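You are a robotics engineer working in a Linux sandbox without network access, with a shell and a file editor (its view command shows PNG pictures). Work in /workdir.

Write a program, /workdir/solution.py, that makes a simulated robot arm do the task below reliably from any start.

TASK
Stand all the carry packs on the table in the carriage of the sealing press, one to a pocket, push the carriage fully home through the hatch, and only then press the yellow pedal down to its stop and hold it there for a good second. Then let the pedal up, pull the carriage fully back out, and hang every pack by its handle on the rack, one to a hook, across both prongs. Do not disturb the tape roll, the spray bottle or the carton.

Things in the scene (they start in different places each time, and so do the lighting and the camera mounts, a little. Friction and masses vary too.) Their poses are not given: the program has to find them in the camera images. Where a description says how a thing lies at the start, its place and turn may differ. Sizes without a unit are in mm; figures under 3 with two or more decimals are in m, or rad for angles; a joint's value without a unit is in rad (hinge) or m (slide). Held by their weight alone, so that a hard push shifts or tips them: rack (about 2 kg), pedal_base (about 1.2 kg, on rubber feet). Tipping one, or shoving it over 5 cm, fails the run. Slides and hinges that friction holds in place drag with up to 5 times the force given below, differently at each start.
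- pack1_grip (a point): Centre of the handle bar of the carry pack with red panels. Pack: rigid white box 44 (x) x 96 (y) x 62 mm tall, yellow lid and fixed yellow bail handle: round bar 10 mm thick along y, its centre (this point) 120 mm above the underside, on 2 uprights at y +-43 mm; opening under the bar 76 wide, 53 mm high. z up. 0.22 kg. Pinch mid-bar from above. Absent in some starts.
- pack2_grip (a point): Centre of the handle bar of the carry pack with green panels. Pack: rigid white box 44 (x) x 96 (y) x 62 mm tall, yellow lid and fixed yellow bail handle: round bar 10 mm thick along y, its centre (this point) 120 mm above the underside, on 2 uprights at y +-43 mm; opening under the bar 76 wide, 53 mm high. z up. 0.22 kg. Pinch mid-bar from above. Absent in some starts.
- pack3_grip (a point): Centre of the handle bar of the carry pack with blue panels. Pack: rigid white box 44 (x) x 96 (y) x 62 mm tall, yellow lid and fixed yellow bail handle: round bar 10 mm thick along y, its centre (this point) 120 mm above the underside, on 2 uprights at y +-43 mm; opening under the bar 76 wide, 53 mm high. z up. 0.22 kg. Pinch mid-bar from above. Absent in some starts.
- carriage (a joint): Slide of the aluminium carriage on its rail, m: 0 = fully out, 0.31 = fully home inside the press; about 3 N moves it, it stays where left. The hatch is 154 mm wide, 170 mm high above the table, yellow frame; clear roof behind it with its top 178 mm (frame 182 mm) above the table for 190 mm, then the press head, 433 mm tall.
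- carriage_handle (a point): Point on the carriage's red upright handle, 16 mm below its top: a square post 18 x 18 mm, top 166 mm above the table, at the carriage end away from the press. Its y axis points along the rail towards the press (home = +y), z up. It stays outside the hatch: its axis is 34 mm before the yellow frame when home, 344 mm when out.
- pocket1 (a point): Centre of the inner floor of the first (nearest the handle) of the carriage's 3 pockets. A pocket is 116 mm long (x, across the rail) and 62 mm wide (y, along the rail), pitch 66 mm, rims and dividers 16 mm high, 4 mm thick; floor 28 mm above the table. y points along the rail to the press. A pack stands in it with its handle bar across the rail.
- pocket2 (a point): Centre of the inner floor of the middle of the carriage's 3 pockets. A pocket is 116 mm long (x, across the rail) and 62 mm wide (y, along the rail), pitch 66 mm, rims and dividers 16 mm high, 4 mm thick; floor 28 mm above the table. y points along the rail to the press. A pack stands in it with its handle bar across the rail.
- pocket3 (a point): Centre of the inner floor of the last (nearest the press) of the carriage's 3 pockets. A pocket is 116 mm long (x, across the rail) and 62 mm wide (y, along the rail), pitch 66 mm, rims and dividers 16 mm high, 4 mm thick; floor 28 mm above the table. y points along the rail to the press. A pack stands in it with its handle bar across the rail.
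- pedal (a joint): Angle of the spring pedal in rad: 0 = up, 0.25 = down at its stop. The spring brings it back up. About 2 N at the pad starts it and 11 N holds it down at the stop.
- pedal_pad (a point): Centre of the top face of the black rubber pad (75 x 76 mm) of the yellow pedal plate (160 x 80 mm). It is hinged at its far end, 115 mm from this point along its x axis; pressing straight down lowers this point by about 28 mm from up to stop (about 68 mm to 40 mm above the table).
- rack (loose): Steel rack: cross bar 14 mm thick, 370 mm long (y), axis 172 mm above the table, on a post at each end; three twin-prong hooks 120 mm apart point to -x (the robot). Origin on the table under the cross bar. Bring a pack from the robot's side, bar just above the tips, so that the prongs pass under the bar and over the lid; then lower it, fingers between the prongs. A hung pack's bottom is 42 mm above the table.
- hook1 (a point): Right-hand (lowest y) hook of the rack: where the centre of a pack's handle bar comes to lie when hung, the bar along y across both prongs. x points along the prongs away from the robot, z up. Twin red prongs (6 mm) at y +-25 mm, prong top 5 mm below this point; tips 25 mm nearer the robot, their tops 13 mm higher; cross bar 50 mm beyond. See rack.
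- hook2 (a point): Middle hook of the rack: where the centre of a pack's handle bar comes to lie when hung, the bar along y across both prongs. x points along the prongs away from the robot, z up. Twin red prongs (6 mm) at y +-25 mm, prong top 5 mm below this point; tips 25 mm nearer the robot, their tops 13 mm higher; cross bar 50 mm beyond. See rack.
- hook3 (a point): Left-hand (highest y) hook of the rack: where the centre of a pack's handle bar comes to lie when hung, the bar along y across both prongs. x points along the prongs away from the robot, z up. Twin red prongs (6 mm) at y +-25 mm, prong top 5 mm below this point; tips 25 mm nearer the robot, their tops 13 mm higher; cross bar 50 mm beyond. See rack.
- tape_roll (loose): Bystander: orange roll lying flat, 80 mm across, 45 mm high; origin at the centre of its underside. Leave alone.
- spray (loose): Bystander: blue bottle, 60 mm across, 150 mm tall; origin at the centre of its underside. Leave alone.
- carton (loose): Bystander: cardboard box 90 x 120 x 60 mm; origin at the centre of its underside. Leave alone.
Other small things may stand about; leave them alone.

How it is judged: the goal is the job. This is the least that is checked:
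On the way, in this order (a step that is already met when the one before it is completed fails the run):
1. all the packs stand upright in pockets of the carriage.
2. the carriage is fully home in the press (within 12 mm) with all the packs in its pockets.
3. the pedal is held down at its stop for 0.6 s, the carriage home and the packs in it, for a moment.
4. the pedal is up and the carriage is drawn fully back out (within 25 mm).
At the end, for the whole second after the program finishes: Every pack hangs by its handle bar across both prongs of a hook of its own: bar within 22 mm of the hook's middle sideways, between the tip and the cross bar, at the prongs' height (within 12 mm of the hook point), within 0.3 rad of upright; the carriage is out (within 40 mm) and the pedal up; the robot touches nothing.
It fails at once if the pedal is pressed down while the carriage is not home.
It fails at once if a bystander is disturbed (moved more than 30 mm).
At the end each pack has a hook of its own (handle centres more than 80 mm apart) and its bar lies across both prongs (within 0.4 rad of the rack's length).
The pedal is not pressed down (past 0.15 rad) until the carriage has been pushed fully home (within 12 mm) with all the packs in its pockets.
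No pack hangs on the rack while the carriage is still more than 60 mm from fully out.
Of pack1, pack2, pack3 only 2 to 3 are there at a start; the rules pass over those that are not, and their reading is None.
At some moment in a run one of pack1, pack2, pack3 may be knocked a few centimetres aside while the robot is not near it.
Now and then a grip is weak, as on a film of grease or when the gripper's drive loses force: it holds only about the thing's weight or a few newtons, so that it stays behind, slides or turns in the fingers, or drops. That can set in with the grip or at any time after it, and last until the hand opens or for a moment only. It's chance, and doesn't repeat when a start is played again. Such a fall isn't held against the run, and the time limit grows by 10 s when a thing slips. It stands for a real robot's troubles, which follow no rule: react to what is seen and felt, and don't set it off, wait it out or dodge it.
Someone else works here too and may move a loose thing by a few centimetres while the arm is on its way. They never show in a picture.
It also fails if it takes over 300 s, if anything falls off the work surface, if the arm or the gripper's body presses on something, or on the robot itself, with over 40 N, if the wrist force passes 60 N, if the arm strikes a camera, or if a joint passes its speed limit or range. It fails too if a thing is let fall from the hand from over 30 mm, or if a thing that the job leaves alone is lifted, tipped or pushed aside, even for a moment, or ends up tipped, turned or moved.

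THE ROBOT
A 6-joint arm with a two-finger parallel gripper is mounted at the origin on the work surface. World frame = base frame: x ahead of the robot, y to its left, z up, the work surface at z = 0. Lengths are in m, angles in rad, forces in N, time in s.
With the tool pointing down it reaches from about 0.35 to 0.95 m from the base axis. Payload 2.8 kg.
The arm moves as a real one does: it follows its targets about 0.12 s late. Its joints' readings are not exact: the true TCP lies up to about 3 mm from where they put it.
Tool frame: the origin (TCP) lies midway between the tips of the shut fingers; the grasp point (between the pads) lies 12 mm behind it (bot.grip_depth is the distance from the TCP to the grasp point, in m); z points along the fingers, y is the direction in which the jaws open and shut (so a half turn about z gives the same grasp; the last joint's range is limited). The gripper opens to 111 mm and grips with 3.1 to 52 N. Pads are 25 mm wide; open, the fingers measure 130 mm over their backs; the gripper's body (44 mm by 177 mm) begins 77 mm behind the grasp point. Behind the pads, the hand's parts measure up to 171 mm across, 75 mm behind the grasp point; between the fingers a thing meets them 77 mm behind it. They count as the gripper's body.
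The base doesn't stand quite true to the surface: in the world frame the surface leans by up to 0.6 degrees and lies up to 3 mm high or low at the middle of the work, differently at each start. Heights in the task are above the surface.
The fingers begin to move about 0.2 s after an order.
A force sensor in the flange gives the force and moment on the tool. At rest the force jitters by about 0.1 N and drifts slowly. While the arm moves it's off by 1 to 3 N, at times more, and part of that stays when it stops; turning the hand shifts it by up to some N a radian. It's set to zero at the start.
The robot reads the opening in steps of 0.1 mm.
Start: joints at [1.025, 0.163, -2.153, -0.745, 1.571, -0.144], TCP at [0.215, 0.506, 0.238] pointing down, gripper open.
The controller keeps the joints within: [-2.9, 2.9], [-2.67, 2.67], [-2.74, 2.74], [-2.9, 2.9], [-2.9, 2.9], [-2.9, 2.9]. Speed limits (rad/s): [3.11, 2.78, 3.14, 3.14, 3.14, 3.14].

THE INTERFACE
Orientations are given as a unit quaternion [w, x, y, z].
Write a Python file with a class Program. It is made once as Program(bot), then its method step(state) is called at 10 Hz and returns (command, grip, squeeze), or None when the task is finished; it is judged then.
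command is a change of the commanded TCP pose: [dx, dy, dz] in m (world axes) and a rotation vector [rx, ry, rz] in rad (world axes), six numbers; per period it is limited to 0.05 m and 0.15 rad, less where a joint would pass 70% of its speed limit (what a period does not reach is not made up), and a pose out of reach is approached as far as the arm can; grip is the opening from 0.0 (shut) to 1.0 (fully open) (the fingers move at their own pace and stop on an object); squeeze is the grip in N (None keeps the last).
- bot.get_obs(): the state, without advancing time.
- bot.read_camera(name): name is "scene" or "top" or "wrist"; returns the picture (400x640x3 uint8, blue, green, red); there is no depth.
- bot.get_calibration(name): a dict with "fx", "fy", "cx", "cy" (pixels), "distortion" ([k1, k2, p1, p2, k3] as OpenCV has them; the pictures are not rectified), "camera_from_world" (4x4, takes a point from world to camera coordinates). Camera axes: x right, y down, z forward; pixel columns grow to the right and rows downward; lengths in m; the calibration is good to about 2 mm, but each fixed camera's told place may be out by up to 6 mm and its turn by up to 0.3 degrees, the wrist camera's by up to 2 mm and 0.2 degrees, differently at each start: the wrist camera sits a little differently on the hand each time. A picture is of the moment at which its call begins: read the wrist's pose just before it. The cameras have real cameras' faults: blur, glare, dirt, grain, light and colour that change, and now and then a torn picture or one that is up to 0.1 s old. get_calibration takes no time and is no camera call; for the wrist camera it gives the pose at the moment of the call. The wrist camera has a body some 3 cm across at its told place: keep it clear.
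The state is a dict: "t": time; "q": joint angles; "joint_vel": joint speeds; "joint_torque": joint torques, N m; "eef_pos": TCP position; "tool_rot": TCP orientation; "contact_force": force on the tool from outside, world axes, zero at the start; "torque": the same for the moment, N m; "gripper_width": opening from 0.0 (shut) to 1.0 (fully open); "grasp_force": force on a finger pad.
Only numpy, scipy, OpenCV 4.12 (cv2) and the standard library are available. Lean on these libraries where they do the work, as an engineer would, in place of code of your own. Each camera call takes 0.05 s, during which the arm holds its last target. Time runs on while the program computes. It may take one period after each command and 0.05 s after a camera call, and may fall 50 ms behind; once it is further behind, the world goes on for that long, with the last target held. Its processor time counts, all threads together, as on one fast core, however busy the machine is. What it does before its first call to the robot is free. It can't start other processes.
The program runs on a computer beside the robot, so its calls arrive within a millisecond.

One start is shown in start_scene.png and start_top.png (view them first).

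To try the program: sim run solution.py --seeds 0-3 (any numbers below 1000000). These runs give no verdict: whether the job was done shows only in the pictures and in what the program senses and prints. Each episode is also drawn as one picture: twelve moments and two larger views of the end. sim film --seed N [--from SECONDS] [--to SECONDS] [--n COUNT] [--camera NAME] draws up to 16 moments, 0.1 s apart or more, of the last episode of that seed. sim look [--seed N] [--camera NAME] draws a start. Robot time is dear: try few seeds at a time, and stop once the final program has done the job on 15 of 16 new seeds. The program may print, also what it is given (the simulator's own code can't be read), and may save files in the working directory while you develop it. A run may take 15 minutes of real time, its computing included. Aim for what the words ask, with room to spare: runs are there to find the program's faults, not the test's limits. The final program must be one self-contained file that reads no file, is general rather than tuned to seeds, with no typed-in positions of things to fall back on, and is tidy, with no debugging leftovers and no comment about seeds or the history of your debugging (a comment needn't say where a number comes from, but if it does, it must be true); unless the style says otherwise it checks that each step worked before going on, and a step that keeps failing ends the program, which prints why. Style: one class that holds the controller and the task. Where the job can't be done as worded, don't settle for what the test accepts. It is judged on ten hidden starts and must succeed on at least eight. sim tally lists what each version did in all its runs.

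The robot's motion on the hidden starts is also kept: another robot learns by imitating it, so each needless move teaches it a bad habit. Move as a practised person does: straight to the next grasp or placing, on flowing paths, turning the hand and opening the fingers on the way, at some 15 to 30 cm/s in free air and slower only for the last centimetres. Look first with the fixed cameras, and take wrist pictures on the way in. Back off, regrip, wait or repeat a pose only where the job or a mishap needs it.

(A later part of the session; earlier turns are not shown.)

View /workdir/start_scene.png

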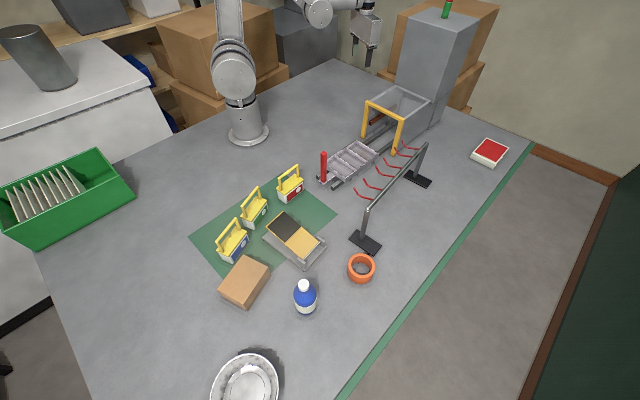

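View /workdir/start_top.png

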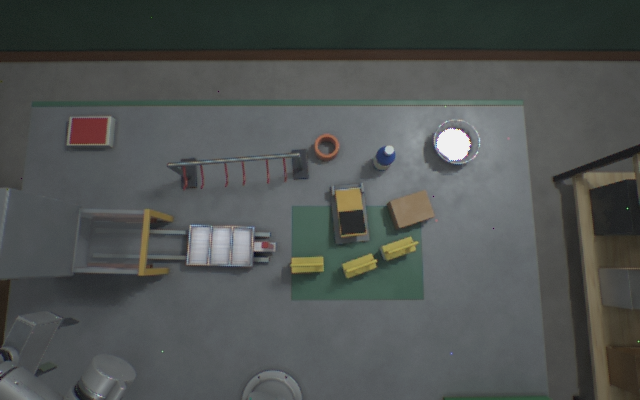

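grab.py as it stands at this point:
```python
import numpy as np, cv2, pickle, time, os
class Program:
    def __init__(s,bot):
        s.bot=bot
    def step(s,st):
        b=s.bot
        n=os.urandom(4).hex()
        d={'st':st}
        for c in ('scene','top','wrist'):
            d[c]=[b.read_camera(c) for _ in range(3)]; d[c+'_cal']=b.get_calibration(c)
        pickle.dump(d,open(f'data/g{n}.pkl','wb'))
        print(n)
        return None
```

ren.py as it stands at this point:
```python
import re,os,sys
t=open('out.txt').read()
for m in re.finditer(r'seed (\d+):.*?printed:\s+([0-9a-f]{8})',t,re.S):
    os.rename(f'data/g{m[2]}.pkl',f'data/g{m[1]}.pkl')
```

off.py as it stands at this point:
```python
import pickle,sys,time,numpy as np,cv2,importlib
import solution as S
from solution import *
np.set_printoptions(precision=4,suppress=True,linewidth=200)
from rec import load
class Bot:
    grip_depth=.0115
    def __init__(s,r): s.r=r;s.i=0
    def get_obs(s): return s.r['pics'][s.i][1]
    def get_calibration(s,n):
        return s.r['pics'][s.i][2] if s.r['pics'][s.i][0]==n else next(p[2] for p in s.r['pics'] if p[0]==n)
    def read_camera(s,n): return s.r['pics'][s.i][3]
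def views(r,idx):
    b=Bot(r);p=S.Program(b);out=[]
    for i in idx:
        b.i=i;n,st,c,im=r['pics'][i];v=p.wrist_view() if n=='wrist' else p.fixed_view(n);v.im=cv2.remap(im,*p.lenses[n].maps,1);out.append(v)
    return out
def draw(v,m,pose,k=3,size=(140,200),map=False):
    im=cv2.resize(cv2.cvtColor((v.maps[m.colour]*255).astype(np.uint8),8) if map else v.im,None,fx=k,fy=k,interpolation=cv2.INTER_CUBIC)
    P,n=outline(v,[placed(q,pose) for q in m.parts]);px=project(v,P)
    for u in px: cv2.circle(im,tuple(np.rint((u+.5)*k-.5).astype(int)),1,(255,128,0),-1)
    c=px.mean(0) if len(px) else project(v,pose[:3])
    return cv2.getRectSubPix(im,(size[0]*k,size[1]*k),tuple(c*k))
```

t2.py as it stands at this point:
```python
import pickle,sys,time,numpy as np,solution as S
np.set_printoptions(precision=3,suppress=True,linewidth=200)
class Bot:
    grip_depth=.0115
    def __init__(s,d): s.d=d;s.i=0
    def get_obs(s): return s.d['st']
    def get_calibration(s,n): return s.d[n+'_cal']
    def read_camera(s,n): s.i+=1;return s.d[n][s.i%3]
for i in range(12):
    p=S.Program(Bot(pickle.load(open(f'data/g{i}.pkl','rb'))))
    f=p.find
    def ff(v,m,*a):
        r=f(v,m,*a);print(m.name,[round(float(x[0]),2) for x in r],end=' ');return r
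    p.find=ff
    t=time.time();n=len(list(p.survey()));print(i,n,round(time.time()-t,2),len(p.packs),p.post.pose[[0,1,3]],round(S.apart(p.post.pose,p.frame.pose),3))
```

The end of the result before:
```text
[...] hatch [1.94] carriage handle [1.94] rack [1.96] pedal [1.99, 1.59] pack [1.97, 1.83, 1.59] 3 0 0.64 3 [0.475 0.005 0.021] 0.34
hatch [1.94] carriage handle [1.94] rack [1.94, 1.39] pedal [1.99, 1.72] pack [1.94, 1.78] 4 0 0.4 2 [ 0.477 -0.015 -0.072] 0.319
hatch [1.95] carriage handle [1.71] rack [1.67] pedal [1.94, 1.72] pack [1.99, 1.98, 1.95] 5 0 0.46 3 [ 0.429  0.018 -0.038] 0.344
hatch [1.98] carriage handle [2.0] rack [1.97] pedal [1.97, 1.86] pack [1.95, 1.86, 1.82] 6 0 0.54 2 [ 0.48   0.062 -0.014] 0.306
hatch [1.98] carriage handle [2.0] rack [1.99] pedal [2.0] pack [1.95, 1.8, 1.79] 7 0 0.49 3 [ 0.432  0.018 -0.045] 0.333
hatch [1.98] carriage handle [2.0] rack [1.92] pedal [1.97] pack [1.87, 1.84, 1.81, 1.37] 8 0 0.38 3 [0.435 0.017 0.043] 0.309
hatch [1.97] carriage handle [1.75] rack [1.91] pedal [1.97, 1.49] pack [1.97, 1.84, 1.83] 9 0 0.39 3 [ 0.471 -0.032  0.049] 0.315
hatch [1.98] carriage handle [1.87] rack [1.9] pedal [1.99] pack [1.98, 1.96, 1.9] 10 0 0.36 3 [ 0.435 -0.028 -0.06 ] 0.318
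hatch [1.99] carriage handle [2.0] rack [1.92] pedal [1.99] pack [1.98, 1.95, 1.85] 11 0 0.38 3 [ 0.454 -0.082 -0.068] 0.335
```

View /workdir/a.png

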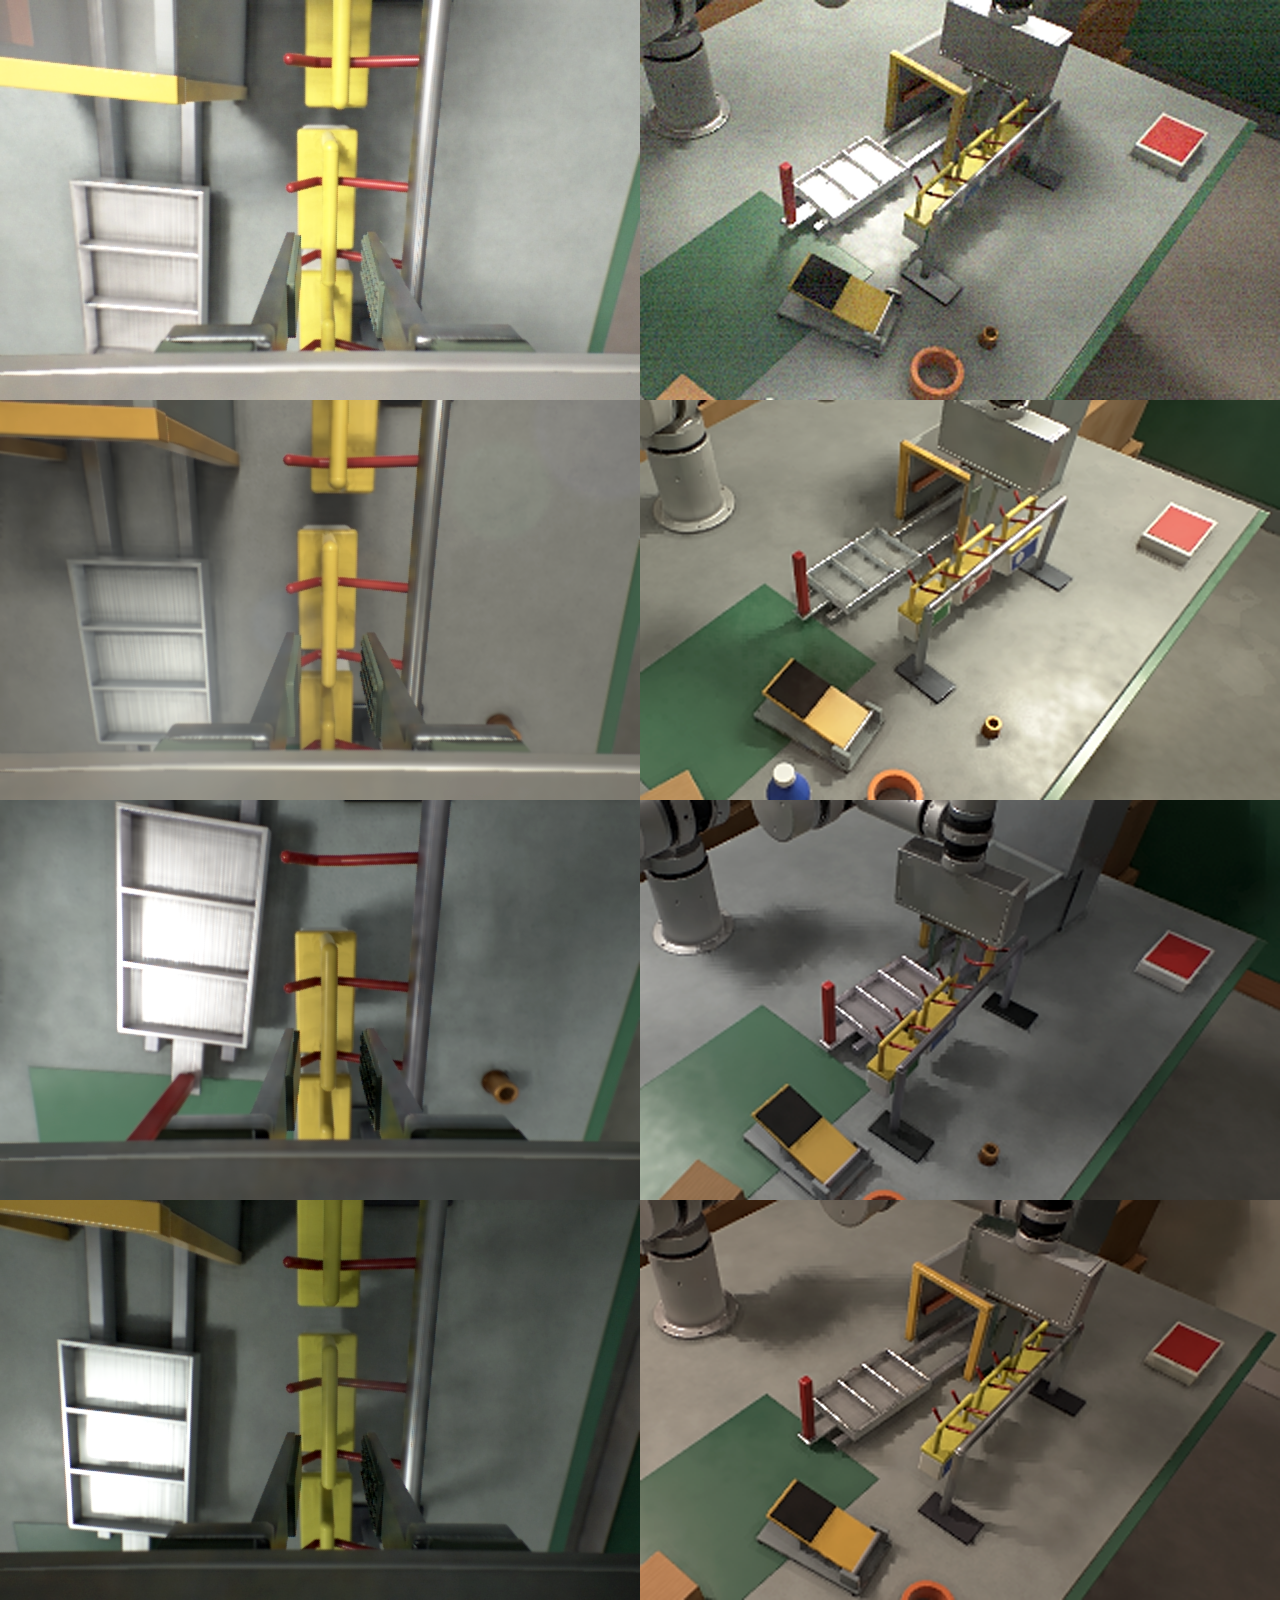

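```bash
cd /workdir; sed -i 's/range(3)/range(2)/' grab.py; sim run grab.py --seeds 100-139 > out.txt; python3 ren.py; cat > t2.py <<'E'
from off import *
class Bot:
    grip_depth=.0115
    def __init__(s,d): s.d=d;s.i=0
    def get_obs(s): return s.d['st']
    def get_calibration(s,n): return s.d[n+'_cal']
    def read_camera(s,n): s.i+=1;return s.d[n][s.i%2]
ims=[]
for i in list(range(12))+list(range(100,140)):
    d=pickle.load(open(f'data/g{i}.pkl','rb'));p=S.Program(Bot(d))
    f=p.find;out=[]
    def ff(v,m,*a):
        r=f(v,m,*a);out.append(m.name[:4]+str([round(float(x[0]),2) for x in (r if m is PACK else r[:1])]));return r
    p.find=ff
    try: n=len(list(p.survey()))
    except RuntimeError as e: print(i,e,out[:5]);continue
    h3=shifted(p.rack.pose,ENTRY,.12,0,np.pi/2);ln=shifted(p.rack.pose,LANE,.12,0,np.pi/2);b=p.blocks()[2][0]
    print(i,n,*out[:5],len(p.packs),p.post.pose[[0,1,3]].round(3),round(apart(p.post.pose,p.frame.pose),3),'h3',round(1e3*gap(h3,PACK_HALF,b)),round(1e3*gap(ln,PACK_HALF,b)))
    im=d['top'][0].copy();v=p.fixed_view('top')
    for k in p.packs+[p.post,p.pedal,p.rack,p.frame]: cv2.circle(im,tuple(project(v,k.pose[:3]).astype(int)),3,(255,0,255),-1)
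    im=im[140:300,130:470];cv2.putText(im,str(i),(2,14),0,.5,(0,255,255),1);ims.append(im)
ims=ims[12:];ims+=[ims[0]*0]*(-len(ims)%4)
cv2.imwrite('a.png',np.vstack([np.hstack(ims[i:i+4]) for i in range(0,len(ims),4)]))
E
OMP_NUM_THREADS=1 python3 t2.py | tail -40
```

View /workdir/a.png

```text
100 0 hatc[1.94] carr[1.64] rack[1.95] peda[1.99] pack[1.99, 1.98, 1.95, 1.35] 3 [ 0.504  0.016 -0.01 ] 0.335 h3 79 78
101 0 hatc[2.0] carr[2.0] rack[1.95] peda[1.96] pack[1.95, 1.86, 1.82, 1.38] 3 [0.447 0.003 0.016] 0.329 h3 -11 13
102 0 hatc[1.96] carr[2.0] rack[1.92] peda[1.97] pack[2.0, 1.95, 1.93] 2 [ 0.426  0.041 -0.028] 0.319 h3 36 36
103 0 hatc[1.95] carr[1.68] rack[1.92] peda[1.96] pack[1.93, 1.8, 1.74] 3 [ 0.475 -0.022  0.064] 0.307 h3 -1 -1
104 0 hatc[1.99] carr[2.0] rack[1.94] peda[1.97] pack[1.98, 1.9] 2 [ 0.477  0.049 -0.056] 0.329 h3 93 93
105 0 hatc[1.99] carr[1.94] rack[1.88] peda[1.99] pack[1.85, 1.71] 2 [ 0.433  0.043 -0.001] 0.329 h3 33 33
106 0 hatc[1.87] carr[1.53] rack[1.97] peda[1.84] pack[1.98, 1.92] 2 [ 0.451  0.039 -0.007] 0.31 h3 66 66
107 0 hatc[1.99] carr[1.82] rack[1.88] peda[1.96] pack[1.9, 1.85] 2 [ 0.496 -0.02   0.043] 0.32 h3 27 29
108 0 hatc[1.98] carr[1.82] rack[1.95] peda[1.97] pack[1.95, 1.93, 1.9] 3 [ 0.436 -0.009 -0.028] 0.333 h3 46 46
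109 0 hatc[1.99] carr[1.94] rack[1.96] peda[2.0] pack[1.95, 1.95, 1.91] 3 [ 0.443  0.005 -0.025] 0.319 h3 41 41
110 0 hatc[2.0] carr[2.0] rack[1.95] peda[1.96] pack[1.88, 1.84, 1.78] 3 [ 0.428 -0.029 -0.002] 0.332 h3 32 56
111 0 hatc[1.99] carr[1.94] rack[1.93] peda[1.99] pack[1.86, 1.74] 2 [0.459 0.005 0.023] 0.314 h3 21 22
112 0 hatc[1.98] carr[1.88] rack[1.93] peda[1.97] pack[1.95, 1.9] 2 [ 0.424 -0.026 -0.078] 0.339 h3 18 42
113 0 hatc[1.98] carr[1.67] rack[1.92] peda[1.99] pack[1.95, 1.91, 1.88] 3 [ 0.462 -0.036  0.025] 0.322 h3 17 41
114 0 hatc[1.98] carr[1.62] rack[1.94] peda[1.99] pack[1.95, 1.93, 1.87] 3 [0.47  0.002 0.001] 0.316 h3 -15 -6
115 0 hatc[1.98] carr[1.71] rack[1.91] peda[1.99] pack[1.93, 1.86] 2 [ 0.484 -0.014  0.055] 0.344 h3 5 29
116 0 hatc[1.92] carr[1.88] rack[1.98] peda[1.98] pack[1.97, 1.96, 1.94, 1.91] 3 [ 0.449 -0.023  0.065] 0.324 h3 80 83
117 0 hatc[1.98] carr[1.94] rack[1.96] peda[1.99] pack[1.93, 1.88] 2 [ 0.469 -0.005 -0.024] 0.325 h3 4 25
118 0 hatc[1.95] carr[1.89] rack[1.91] peda[1.96] pack[1.92, 1.8] 2 [ 0.44   0.005 -0.053] 0.327 h3 18 38
119 0 hatc[1.98] carr[2.0] rack[1.96] peda[1.99] pack[1.98, 1.95, 1.91] 3 [ 0.417  0.022 -0.056] 0.315 h3 39 39
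120 0 hatc[2.0] carr[1.94] rack[1.94] peda[1.95] pack[1.93, 1.9, 1.87] 3 [0.464 0.003 0.029] 0.318 h3 6 6
121 0 hatc[1.99] carr[2.0] rack[1.95] peda[1.97] pack[1.97, 1.91, 1.89] 3 [0.42  0.014 0.01 ] 0.321 h3 66 90
122 0 hatc[1.94] carr[2.0] rack[1.94] peda[2.0] pack[1.96, 1.9] 2 [ 0.468  0.033 -0.042] 0.311 h3 80 80
123 0 hatc[1.98] carr[2.0] rack[1.95] peda[2.0] pack[1.97, 1.93, 1.9, 1.38] 3 [ 0.438 -0.08  -0.046] 0.338 h3 -14 10
124 0 hatc[1.99] carr[2.0] rack[1.92] peda[1.99] pack[1.92, 1.89, 1.88] 3 [0.448 0.055 0.039] 0.319 h3 60 62
125 0 hatc[1.48] carr[1.75] rack[1.95] peda[1.99] pack[2.0, 1.97] 2 [ 0.456 -0.016 -0.049] 0.341 h3 66 66
126 0 hatc[2.0] carr[1.87] rack[1.96] peda[1.91] pack[1.9, 1.73, 1.71] 3 [ 0.43  -0.01   0.077] 0.332 h3 16 40
127 0 hatc[1.98] carr[1.94] rack[1.97] peda[1.97] pack[1.89, 1.89] 2 [ 0.488 -0.043  0.069] 0.331 h3 -2 22
128 0 hatc[1.98] carr[1.88] rack[1.95] peda[1.97] pack[1.99, 1.82, 1.78] 3 [ 0.462 -0.003 -0.01 ] 0.343 h3 60 60
129 0 hatc[2.0] carr[1.93] rack[1.94] peda[2.0] pack[1.89, 1.86, 1.7] 3 [ 0.48  -0.054  0.07 ] 0.314 h3 -2 22
130 0 hatc[1.92] carr[1.94] rack[1.85] peda[2.0] pack[1.89, 1.88, 1.86] 3 [ 0.429  0.023 -0.013] 0.318 h3 51 51
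131 0 hatc[1.98] carr[1.94] rack[1.95] peda[2.0] pack[1.98, 1.9, 1.84] 3 [ 0.459 -0.042 -0.054] 0.34 h3 -25 -4
132 0 hatc[1.98] carr[1.81] rack[1.97] peda[2.0] pack[1.96, 1.91, 1.48] 2 [ 0.472 -0.034  0.073] 0.31 h3 -23 -2
133 0 hatc[1.98] carr[1.94] rack[1.94] peda[1.97] pack[1.96, 1.95, 1.91] 3 [ 0.488 -0.011  0.01 ] 0.319 h3 69 69
134 0 hatc[1.99] carr[2.0] rack[1.93] peda[1.97] pack[1.99, 1.83, 1.72] 3 [ 0.504 -0.055  0.052] 0.33 h3 -15 9
135 0 hatc[1.95] carr[2.0] rack[1.91] peda[1.96] pack[1.95, 1.86, 1.71] 3 [ 0.48  -0.062  0.086] 0.331 h3 -23 1
136 0 hatc[1.98] carr[1.86] rack[1.94] peda[1.97] pack[1.97, 1.97] 2 [ 0.453 -0.062 -0.022] 0.309 h3 12 36
137 0 hatc[1.98] carr[1.69] rack[1.93] peda[1.96] pack[2.0, 1.86] 2 [ 0.427 -0.006  0.025] 0.322 h3 9 33
138 0 hatc[1.99] carr[1.78] rack[1.86] peda[1.96] pack[1.98, 1.94, 1.94] 3 [0.486 0.017 0.088] 0.308 h3 52 56
139 0 hatc[1.98] carr[1.89] rack[1.98] peda[1.83] pack[1.95, 1.88] 2 [ 0.445  0.036 -0.068] 0.307 h3 44 44
```

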